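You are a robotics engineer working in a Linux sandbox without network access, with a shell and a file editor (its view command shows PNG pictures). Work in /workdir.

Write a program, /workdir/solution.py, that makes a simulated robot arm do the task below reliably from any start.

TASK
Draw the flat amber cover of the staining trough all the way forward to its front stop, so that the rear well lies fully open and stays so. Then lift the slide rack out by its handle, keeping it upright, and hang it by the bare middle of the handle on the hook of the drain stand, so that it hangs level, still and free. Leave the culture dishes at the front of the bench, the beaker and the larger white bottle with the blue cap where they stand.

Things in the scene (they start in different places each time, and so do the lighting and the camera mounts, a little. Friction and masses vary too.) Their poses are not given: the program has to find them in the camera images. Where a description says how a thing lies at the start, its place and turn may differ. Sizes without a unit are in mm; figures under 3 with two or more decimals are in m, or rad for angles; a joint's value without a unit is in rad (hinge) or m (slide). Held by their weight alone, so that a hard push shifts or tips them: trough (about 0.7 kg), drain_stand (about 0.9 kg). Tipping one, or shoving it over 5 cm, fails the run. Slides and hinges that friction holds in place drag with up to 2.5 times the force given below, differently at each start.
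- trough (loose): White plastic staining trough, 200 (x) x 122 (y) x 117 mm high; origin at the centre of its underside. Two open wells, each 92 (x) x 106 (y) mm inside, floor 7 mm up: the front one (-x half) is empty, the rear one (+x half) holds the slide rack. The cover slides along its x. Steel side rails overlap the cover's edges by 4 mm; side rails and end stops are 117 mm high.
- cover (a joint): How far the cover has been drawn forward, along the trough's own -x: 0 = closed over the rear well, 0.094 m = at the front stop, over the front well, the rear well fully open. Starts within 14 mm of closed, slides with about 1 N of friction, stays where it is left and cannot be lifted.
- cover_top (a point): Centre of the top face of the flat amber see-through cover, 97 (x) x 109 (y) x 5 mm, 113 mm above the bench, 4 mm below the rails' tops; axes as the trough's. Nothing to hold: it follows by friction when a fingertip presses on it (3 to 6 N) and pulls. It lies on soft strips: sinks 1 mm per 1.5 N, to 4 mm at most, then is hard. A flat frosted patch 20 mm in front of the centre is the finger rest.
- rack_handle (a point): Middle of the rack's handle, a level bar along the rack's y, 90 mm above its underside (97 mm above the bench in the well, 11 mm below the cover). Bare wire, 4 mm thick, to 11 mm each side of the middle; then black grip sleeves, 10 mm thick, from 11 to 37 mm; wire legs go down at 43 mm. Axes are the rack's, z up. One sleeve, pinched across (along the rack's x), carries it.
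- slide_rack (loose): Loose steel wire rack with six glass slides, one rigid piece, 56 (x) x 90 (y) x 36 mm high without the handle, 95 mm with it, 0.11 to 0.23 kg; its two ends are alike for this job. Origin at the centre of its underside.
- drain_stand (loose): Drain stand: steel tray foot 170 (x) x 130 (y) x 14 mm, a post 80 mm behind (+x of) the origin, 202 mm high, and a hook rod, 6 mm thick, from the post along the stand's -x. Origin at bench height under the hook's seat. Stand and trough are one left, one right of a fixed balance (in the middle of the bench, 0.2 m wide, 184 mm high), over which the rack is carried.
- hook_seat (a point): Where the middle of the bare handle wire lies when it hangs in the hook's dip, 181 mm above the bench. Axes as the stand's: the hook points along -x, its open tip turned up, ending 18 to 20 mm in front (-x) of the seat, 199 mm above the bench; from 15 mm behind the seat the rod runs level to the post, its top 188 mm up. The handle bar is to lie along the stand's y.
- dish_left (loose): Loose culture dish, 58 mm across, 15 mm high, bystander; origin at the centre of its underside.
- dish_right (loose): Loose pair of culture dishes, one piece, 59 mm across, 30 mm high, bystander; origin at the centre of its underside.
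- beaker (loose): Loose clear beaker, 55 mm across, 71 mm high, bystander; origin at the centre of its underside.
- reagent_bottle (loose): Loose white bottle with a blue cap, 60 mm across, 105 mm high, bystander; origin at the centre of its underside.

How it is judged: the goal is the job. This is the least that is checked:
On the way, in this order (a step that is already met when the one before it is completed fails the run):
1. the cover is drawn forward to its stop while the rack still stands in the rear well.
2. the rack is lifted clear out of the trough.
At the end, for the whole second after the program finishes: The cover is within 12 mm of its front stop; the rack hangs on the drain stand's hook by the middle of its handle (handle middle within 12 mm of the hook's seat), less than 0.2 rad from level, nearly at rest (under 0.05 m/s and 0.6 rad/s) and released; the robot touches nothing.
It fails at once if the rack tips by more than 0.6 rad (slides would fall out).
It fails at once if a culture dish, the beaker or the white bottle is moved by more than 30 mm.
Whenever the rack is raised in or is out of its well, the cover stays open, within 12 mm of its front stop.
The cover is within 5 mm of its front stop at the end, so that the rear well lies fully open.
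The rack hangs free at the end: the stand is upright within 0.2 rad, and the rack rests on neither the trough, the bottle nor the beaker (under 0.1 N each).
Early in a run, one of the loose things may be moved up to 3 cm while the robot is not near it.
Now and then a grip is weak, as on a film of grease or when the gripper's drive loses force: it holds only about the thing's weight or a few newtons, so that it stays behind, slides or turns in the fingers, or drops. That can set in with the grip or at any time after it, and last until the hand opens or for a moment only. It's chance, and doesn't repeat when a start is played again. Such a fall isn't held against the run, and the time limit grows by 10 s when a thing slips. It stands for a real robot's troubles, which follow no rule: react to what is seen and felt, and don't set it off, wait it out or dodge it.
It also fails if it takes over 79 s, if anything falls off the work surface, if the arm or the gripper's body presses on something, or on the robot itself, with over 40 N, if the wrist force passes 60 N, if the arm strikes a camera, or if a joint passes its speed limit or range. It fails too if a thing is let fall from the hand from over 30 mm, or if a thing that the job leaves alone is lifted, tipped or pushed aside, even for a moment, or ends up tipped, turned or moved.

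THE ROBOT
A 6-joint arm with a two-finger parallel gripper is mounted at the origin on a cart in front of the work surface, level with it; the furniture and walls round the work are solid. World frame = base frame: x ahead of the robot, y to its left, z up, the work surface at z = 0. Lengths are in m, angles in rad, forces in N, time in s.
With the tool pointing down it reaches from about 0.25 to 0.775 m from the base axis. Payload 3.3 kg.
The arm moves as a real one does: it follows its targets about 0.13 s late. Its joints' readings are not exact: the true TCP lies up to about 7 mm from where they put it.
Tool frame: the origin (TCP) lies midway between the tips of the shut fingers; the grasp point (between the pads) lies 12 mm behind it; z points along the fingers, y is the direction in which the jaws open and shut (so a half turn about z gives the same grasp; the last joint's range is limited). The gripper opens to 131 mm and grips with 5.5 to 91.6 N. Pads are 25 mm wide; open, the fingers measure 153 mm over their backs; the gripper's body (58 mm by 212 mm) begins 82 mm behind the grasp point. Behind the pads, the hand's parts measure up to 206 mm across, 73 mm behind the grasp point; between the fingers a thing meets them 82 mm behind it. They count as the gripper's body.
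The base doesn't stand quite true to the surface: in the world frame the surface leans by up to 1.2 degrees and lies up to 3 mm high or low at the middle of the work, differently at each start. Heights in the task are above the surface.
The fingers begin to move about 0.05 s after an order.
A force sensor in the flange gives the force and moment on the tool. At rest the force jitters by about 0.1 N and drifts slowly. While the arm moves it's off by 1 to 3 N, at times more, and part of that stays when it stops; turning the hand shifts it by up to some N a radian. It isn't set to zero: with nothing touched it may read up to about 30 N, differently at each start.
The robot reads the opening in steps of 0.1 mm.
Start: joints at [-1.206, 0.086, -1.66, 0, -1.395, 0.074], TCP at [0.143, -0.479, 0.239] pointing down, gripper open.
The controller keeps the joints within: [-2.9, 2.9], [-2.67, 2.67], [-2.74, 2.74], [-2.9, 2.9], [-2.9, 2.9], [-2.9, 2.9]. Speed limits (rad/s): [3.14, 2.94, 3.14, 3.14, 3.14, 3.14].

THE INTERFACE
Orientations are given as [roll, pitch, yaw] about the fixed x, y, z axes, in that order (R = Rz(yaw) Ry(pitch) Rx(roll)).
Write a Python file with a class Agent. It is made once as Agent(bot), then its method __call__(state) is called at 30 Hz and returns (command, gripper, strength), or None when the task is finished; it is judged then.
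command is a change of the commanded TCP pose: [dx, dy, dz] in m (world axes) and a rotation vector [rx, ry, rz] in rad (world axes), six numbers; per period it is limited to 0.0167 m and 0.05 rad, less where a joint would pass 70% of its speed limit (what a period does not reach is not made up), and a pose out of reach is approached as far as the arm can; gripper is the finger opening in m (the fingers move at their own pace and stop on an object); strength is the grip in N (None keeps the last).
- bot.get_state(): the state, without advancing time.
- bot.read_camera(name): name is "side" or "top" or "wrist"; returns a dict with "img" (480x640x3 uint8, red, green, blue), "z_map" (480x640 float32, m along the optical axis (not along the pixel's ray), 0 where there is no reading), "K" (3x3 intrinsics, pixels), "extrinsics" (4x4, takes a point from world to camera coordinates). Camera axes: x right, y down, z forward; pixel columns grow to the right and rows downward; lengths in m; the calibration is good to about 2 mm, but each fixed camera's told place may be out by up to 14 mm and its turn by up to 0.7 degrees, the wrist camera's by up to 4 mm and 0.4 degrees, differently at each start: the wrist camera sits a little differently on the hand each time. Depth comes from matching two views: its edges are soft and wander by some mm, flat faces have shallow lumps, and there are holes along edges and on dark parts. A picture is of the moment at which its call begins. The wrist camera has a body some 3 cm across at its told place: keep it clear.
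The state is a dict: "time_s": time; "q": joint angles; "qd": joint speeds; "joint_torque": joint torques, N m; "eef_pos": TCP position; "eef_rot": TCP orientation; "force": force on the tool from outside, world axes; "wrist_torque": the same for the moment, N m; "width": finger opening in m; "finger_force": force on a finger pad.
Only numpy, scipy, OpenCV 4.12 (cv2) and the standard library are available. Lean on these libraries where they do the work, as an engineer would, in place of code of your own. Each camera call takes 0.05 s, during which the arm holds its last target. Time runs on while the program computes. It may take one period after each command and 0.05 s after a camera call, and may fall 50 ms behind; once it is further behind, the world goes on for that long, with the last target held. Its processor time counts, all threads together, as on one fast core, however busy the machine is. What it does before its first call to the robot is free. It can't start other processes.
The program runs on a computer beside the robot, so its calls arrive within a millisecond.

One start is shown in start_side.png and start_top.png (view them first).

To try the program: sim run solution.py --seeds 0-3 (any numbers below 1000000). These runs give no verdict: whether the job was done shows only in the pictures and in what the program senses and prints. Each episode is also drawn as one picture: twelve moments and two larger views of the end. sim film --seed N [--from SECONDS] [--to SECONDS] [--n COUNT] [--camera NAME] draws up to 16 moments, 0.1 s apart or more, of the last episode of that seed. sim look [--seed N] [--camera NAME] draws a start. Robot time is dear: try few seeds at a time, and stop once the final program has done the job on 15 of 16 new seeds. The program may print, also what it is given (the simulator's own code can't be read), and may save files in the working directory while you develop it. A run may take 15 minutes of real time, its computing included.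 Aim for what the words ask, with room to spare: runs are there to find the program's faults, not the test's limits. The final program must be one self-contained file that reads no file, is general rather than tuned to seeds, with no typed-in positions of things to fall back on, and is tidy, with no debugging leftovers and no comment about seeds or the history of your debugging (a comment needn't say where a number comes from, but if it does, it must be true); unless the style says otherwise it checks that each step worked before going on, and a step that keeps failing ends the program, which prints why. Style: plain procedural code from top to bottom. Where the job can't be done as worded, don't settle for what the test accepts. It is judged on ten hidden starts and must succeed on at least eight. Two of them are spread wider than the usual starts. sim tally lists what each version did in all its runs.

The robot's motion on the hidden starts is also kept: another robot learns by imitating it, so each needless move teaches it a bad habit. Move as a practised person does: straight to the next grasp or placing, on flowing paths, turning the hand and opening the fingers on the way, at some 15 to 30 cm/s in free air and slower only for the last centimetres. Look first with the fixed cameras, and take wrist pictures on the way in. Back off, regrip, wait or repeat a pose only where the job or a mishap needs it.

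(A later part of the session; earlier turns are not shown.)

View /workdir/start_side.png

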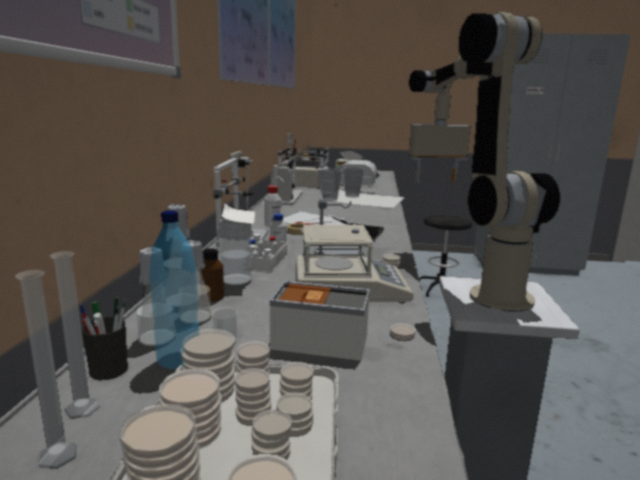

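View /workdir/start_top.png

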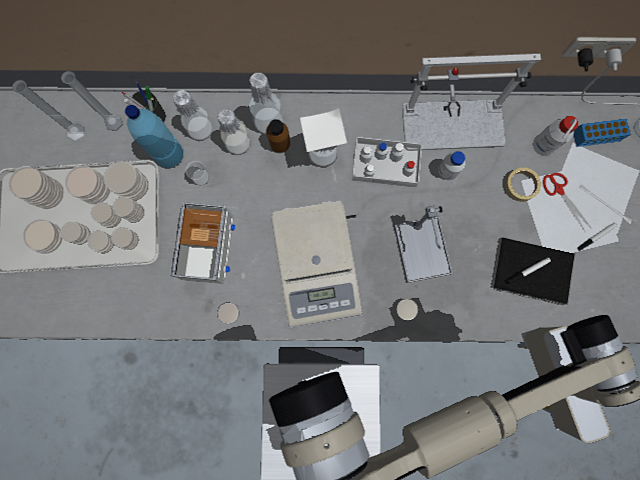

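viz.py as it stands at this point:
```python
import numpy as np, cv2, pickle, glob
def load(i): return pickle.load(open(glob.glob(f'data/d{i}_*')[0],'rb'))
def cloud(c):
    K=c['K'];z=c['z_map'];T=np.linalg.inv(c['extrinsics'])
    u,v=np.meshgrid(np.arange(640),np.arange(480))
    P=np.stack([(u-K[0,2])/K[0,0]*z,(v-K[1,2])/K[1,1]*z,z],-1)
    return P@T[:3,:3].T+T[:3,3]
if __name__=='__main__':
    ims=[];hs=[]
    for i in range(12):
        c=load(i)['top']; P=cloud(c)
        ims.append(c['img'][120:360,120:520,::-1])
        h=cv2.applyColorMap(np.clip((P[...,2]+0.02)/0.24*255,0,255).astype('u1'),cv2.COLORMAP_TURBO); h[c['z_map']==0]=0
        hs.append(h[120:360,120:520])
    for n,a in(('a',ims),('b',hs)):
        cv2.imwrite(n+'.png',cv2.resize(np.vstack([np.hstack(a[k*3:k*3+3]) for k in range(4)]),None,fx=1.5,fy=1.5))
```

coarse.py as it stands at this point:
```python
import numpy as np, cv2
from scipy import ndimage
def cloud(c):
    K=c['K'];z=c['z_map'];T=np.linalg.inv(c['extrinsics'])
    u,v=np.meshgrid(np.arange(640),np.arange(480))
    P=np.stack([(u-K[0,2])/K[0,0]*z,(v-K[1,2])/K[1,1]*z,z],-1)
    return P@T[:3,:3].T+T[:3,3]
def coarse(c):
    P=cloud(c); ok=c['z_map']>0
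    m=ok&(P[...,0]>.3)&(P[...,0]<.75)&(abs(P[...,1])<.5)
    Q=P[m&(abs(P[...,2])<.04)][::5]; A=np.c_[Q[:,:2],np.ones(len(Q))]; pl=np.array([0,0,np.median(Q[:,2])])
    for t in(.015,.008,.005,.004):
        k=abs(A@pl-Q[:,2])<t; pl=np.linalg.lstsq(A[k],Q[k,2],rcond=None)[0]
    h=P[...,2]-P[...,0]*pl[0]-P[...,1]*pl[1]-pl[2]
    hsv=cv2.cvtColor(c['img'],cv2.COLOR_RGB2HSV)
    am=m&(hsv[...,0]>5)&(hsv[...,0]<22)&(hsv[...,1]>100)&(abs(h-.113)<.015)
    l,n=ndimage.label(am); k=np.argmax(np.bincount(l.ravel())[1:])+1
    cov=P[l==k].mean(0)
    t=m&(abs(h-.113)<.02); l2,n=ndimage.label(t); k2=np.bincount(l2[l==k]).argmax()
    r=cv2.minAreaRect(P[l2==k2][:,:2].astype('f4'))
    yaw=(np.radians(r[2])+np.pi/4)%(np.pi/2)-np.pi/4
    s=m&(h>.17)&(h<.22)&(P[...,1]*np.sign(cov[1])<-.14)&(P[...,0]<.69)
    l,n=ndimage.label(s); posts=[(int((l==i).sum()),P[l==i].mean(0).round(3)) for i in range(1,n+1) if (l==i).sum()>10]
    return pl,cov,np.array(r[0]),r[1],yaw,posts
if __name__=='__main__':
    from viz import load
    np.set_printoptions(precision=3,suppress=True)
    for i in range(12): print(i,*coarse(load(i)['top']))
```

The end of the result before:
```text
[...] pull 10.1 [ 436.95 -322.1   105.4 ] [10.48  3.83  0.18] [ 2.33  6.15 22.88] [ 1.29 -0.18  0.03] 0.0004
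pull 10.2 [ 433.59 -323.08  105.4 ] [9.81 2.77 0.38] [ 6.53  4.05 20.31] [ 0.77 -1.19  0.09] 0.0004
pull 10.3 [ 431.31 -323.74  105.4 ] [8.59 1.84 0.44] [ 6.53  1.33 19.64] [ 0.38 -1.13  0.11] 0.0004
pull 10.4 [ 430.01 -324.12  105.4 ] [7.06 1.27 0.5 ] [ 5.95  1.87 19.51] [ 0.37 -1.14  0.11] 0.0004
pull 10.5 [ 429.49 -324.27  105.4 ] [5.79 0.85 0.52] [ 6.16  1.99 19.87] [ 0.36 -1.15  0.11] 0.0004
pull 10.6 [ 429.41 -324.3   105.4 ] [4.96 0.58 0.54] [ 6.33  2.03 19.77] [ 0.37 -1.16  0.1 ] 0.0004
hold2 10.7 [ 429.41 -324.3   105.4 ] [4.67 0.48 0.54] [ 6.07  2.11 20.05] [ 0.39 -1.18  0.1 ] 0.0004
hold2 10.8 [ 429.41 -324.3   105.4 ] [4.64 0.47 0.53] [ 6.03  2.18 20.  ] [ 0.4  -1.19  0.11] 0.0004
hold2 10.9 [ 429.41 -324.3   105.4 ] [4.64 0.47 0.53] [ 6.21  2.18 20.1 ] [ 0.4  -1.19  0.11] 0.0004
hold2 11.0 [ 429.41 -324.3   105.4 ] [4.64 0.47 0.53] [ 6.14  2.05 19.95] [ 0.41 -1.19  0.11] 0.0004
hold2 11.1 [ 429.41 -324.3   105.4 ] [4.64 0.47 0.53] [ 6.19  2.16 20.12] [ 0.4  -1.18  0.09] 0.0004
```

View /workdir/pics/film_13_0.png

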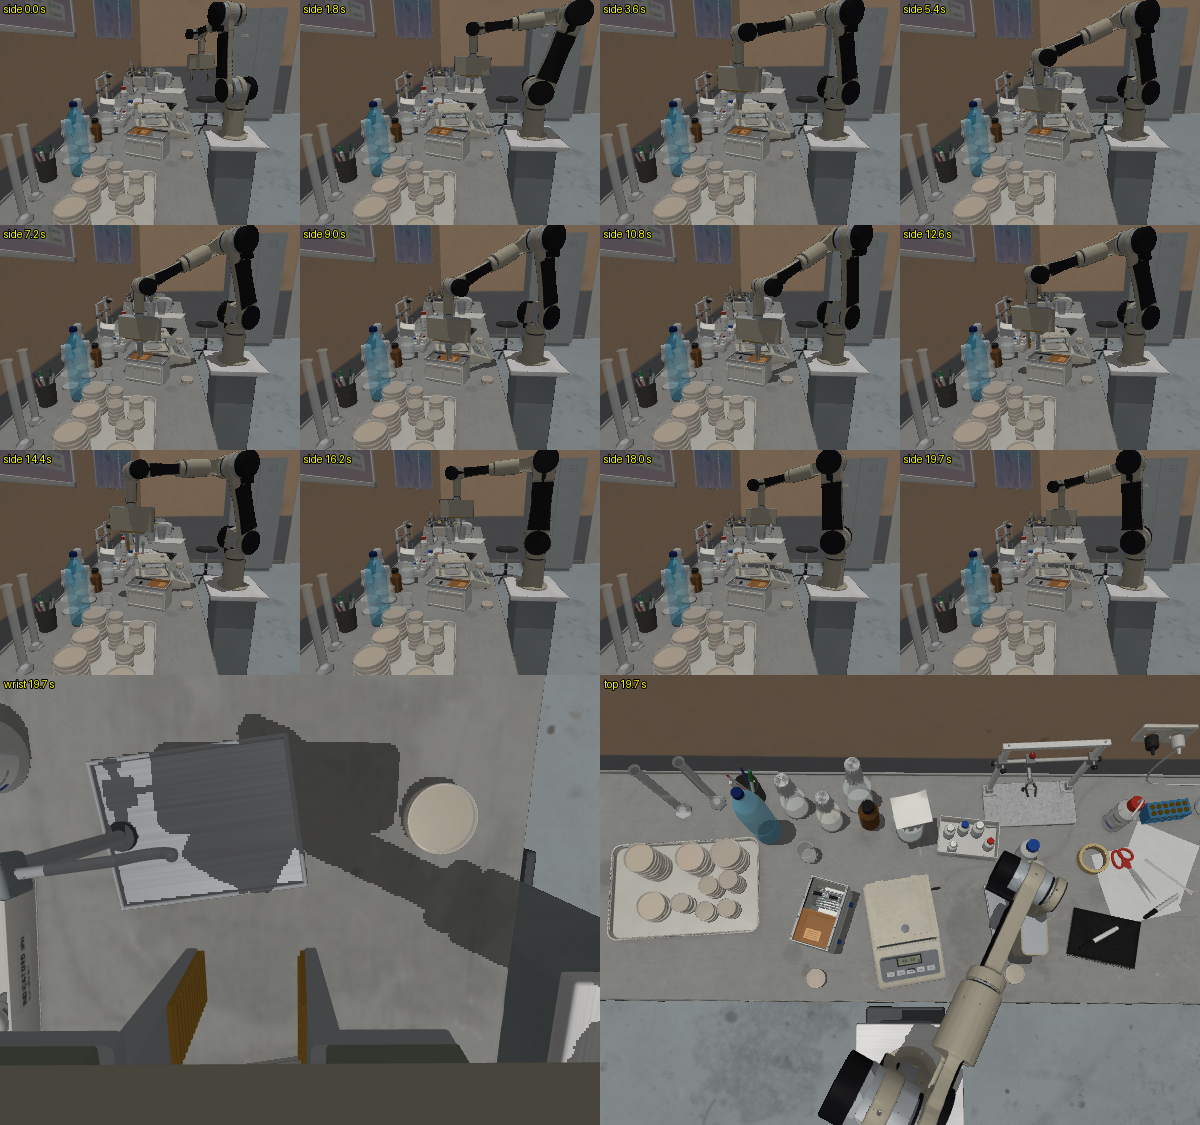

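```bash
cd /workdir; cat > v3.py <<'E'
import numpy as np,cv2,pickle
from viz import load
from coarse import *
H=np.zeros((700,1200),'f4')
for i in range(12):
    c=load(i)['top'];P=cloud(c);pl=coarse(c)[0];h=P[...,2]-P[...,0]*pl[0]-P[...,1]*pl[1]-pl[2]
    m=(c['z_map']>0)&(P[...,0]>.25)&(P[...,0]<.9)&(abs(P[...,1])<.59)&(h>.15)
    np.maximum.at(H,((950-P[m][:,0]*1e3).astype(int),(600-P[m][:,1]*1e3).astype(int)),h[m])
im=cv2.applyColorMap(np.clip((H-.15)/.2*255,0,255).astype('u1'),cv2.COLORMAP_TURBO);im[H==0]=255
for x in range(3,10): cv2.line(im,(0,950-x*100),(1200,950-x*100),(0,0,0));cv2.putText(im,str(x/10),(0,950-x*100),0,.5,0)
for y in range(-5,6): cv2.line(im,(600-y*100,0),(600-y*100,700),(0,0,0));cv2.putText(im,str(y/10),(600-y*100,690),0,.5,0)
cv2.imwrite('a.png',im)
r=[]
for f in('ex/e0.pkl','ex/e1.pkl'):
    log,pics=pickle.load(open(f,'rb'))
    r.append(np.hstack([cv2.resize(pics[n][1]['img'][250:400,170:380,::-1],None,fx=4,fy=4,interpolation=cv2.INTER_NEAREST) for n in('t0','s0')]))
    st,c=pics['t0']
    from scipy.spatial.transform import Rotation as R
    Rm=R.from_euler('xyz',st['eef_rot']).as_matrix()
    P=(cloud(c)-st['eef_pos'])@Rm
    m=(c['z_map']>0)&(P[...,2]<.01)&(abs(P[...,1])<.03)
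    for z in np.arange(-.07,.005,.005):
        k=m&(abs(P[...,2]-z)<.0025)
        if k.sum()>5: print(round(z,3),k.sum(),np.percentile(P[k][:,0],[10,50,90]).round(4),np.percentile(P[k][:,1],[2,50,98]).round(4))
    print(np.linalg.inv(c['extrinsics'])[:3,3]@Rm-st['eef_pos']@Rm)
cv2.imwrite('b.png',np.vstack(r))
E
python3 v3.py
```

View /workdir/a.png

View /workdir/b.png

```text
-0.07 322 [0.0049 0.0108 0.0136] [-0.0089 -0.0024  0.0134]
-0.065 586 [0.0044 0.0109 0.0116] [-0.0093 -0.0023  0.012 ]
-0.06 627 [0.0065 0.0108 0.0114] [-0.0099 -0.0022  0.012 ]
-0.055 656 [0.0053 0.0107 0.0113] [-0.0105 -0.0019  0.0115]
-0.05 959 [0.0037 0.0101 0.0113] [-0.009   0.0002  0.0113]
-0.045 524 [0.0094 0.0107 0.0114] [-0.0113  0.0007  0.0112]
-0.04 490 [0.0096 0.0107 0.0113] [-0.011   0.0001  0.0109]
-0.035 376 [0.0097 0.0107 0.0113] [-0.012   0.0006  0.01  ]
-0.03 378 [0.0087 0.0105 0.0113] [-0.0103  0.0009  0.0104]
-0.025 338 [0.0091 0.0105 0.0113] [-0.0112  0.0006  0.0097]
-0.02 299 [0.0091 0.0105 0.0114] [-0.0164  0.0004  0.0098]
-0.015 250 [0.0091 0.0106 0.0113] [-0.011   0.001   0.0089]
-0.01 219 [0.0086 0.0106 0.0115] [-0.012   0.0015  0.0088]
-0.005 110 [-0.0079  0.0095  0.0112] [-0.0207  0.0021  0.0091]
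0.0 41 [0.0051 0.0082 0.0096] [-0.0108  0.0005  0.0087]
0.005 33 [-0.0178  0.0054  0.0078] [-0.0255  0.0009  0.0176]
[ 0.08369905  0.02130776 -0.1836949 ]
-0.07 397 [0.0068 0.0119 0.0143] [-0.0127 -0.0063  0.0087]
-0.065 464 [0.0094 0.0119 0.0125] [-0.014  -0.0062  0.0085]
-0.06 645 [0.0089 0.0116 0.0124] [-0.0139 -0.001   0.0174]
-0.055 650 [0.0079 0.0116 0.0123] [-0.0141 -0.0059  0.0085]
-0.05 908 [0.0054 0.011  0.0121] [-0.0132 -0.0037  0.0079]
-0.045 538 [0.0101 0.0115 0.0121] [-0.0145 -0.0029  0.0079]
-0.04 444 [0.0099 0.0113 0.0119] [-0.0138 -0.0032  0.0075]
-0.035 452 [0.0099 0.0113 0.012 ] [-0.0152 -0.0034  0.0069]
-0.03 360 [0.0099 0.0114 0.0121] [-0.0129 -0.0031  0.0067]
-0.025 352 [0.0085 0.0113 0.0121] [-0.0177 -0.0031  0.0065]
-0.02 295 [0.0097 0.0112 0.012 ] [-0.0136 -0.0022  0.006 ]
-0.015 263 [0.0101 0.0113 0.012 ] [-0.0132 -0.0024  0.0054]
-0.01 199 [0.0095 0.0112 0.012 ] [-0.0153 -0.003   0.005 ]
-0.005 102 [0.0022 0.0104 0.0116] [-0.0226 -0.0039  0.0047]
0.0 53 [-0.0151  0.0074  0.0094] [-0.0224 -0.0025  0.0046]
0.005 23 [-0.0039  0.0062  0.0082] [-0.0187 -0.0047  0.0038]
[ 0.08369762  0.02130854 -0.18369672]
```

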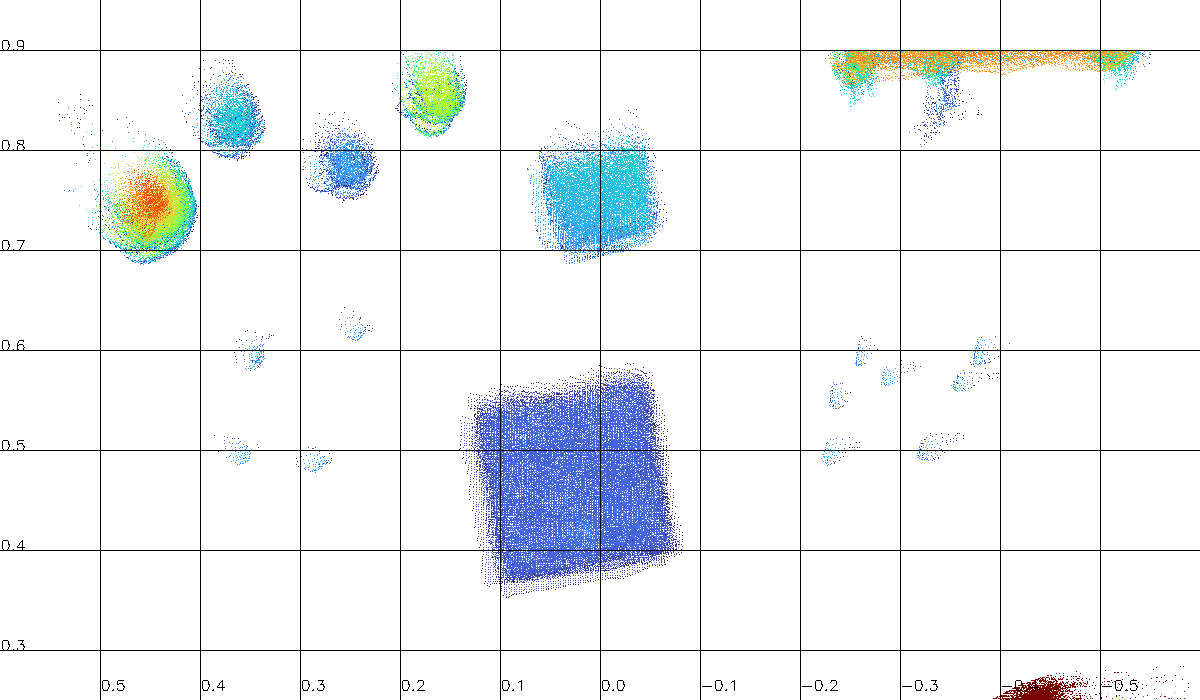

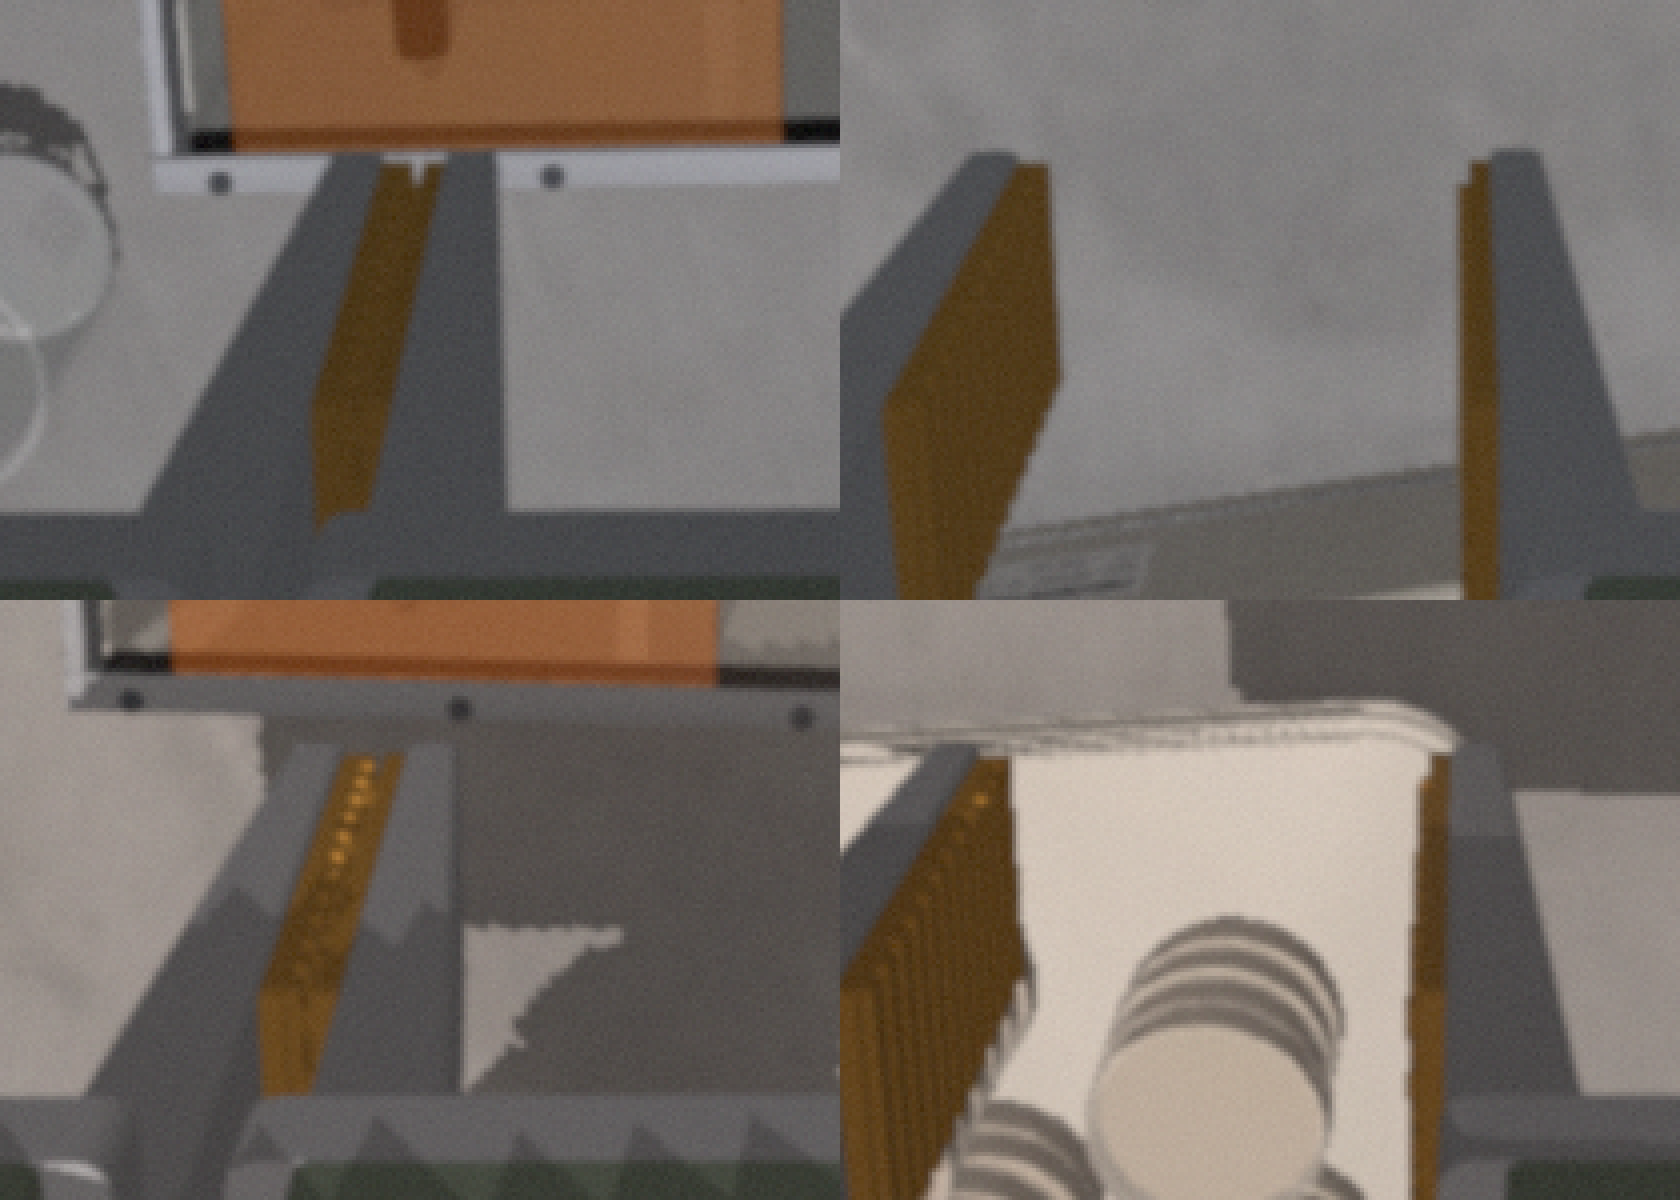

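```bash
cd /workdir; cat > solution.py <<'E'
"""Open the staining trough's cover, lift the slide rack out and hang it on the drain stand.

The job is the generator `job`, near the end; each `yield` in it is one control period.
The hand points down with its jaws along the x of the thing it works on, and holds the rack's
+y sleeve, so that the wrist camera sees the other sleeve, the bare wire and the hook.
"""
from types import SimpleNamespace

import cv2
import numpy as np
from scipy import ndimage
from scipy.spatial.transform import Rotation

cv2.setNumThreads(1)

DT = 1 / 30
UP = np.array([0.0, 0.0, 1.0])

# Sizes of the things (m).
COVER_TOP = 0.113
COVER_HALF_OPENING = 0.0505     # from the cover's centre line to a rail's inner edge
STOP_THICKNESS = 0.0045
FINGER_REST = 0.0285            # behind the cover's front edge
REAR_WELL = 0.148               # the well's centre, behind the trough's front face
HANDLE_IN_WELL = 0.097
HANDLE_HEIGHT = 0.090           # above the rack's underside
SLEEVE_OFFSET = 0.024           # a sleeve's centre, from the handle's middle
SEAT_HEIGHT = 0.181
ROD_TOP = 0.188
POST_TO_SEAT = 0.080
TIP_TO_SEAT = 0.019
BALANCE_TOP = 0.184
FINGER_HALF_WIDTH = 0.0125

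# How the job is done (m, m/s, N).
FREE_SPEED = 0.28
CREEP_SPEED = 0.012
PRESS_FORCE = 4.5
GRIP_FORCE = 40.0
GRIP_OPENING = 0.030
GRIP_OFFSET = 0.025             # the pads' centre, from the handle's middle
GRIP_DEPTH = 0.016              # the fingertips, below the handle bar
CARRY_HEIGHT = BALANCE_TOP + HANDLE_HEIGHT + 0.028      # of the handle
THREAD_HEIGHT = 0.031           # the handle above the seat as it passes over the hook's tip
THREAD_START = 0.065            # the handle in front of the seat as the rack comes down
TRIES = 4


class Failure(Exception):
    """A step keeps failing; the text says why."""


def axes(yaw):
    """The level x and y axes of a thing turned by yaw."""
    c, s = np.cos(yaw), np.sin(yaw)
    return np.array([c, s, 0.0]), np.array([-s, c, 0.0])


def wrap(angle, period):
    return (angle + period / 2) % period - period / 2


# ---------------------------------------------------------------- motion

def hand_rotation(yaw, lean):
    """The hand pointing down, jaws along the heading yaw, leaning about that heading."""
    return Rotation.from_euler("xzxz", [np.pi, -np.pi / 2, lean, yaw][:1] + [0, 0, 0][:0] + [0, 0][:0] + [0.0, 0.0], degrees=False)
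E
python3 - <<'E'
import pickle,numpy as np,cv2
from coarse import cloud
for f in('ex/e0.pkl','ex/e1.pkl'):
    log,pics=pickle.load(open(f,'rb'))
    for n in('s0','s1'):
        c=pics[n][1];P=cloud(c);m=(c['z_map']>0)&(P[...,2]>.15)&(P[...,2]<.212)&(abs(P[...,1]-pics[n][0]['eef_pos'][1])<.12)&(P[...,0]>pics[n][0]['eef_pos'][0]+.025)&(P[...,0]<.66)
        Q=P[m]; t=Q[Q[:,0]<Q[:,0].min()+.07]; pf=np.polyfit(t[:,0],t[:,1],1); yaw=np.arctan(pf[0])
        a=Q[:,0]*np.cos(yaw)+Q[:,1]*np.sin(yaw); b=-Q[:,0]*np.sin(yaw)+Q[:,1]*np.cos(yaw)
        print(f,n,yaw,a.min(),np.median(b[a<a.min()+.06]))
        im=np.full((500,1300,3),255,'u1')
        for x,y,z in zip((a-a.min())*1e4+20,(b-np.median(b[a<a.min()+.06]))*1e4+100,450-(Q[:,2]-.17)*1e4):
            cv2.circle(im,(int(x),int(y)),1,(255,0,0));cv2.circle(im,(int(x),int(z)),1,(0,0,255))
        for k in range(13): cv2.line(im,(20+100*k,0),(20+100*k,500),(180,180,180))
        globals().setdefault('L',[]).append(im)
    c=pics['h0'][1]; V=c['img'].max(-1); print(np.histogram(V[:370],np.arange(0,80,5))[0])
    globals().setdefault('M',[]).append(np.hstack([cv2.resize(np.clip(c['img'][80:360,200:440,::-1]*2.,0,255).astype('u1'),None,fx=3,fy=3),cv2.resize(np.dstack([(V[80:360,200:440]<28).astype('u1')*255]*3),None,fx=3,fy=3)]))
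cv2.imwrite('a.png',np.vstack(L));cv2.imwrite('b.png',np.vstack(M))
E
```

View /workdir/a.png

View /workdir/b.png

```text
ex/e0.pkl s0 0.12336546842014659 0.42759245741472696 -0.36738776692943265
ex/e0.pkl s1 -0.12101921745608434 0.48346720218906336 -0.24724204391821666
[  13   68  305  797  958  463  196  154  132  150  115  108  127  133
 1861]
ex/e1.pkl s0 -0.8399244111606702 -0.02084377548939914 0.695791611870253
ex/e1.pkl s1 -0.8314601411996421 0.02051313390448012 0.6159377485845532
[  0   0   0   7  56 137 205 205 240 228 235 511 736 557 903]
```

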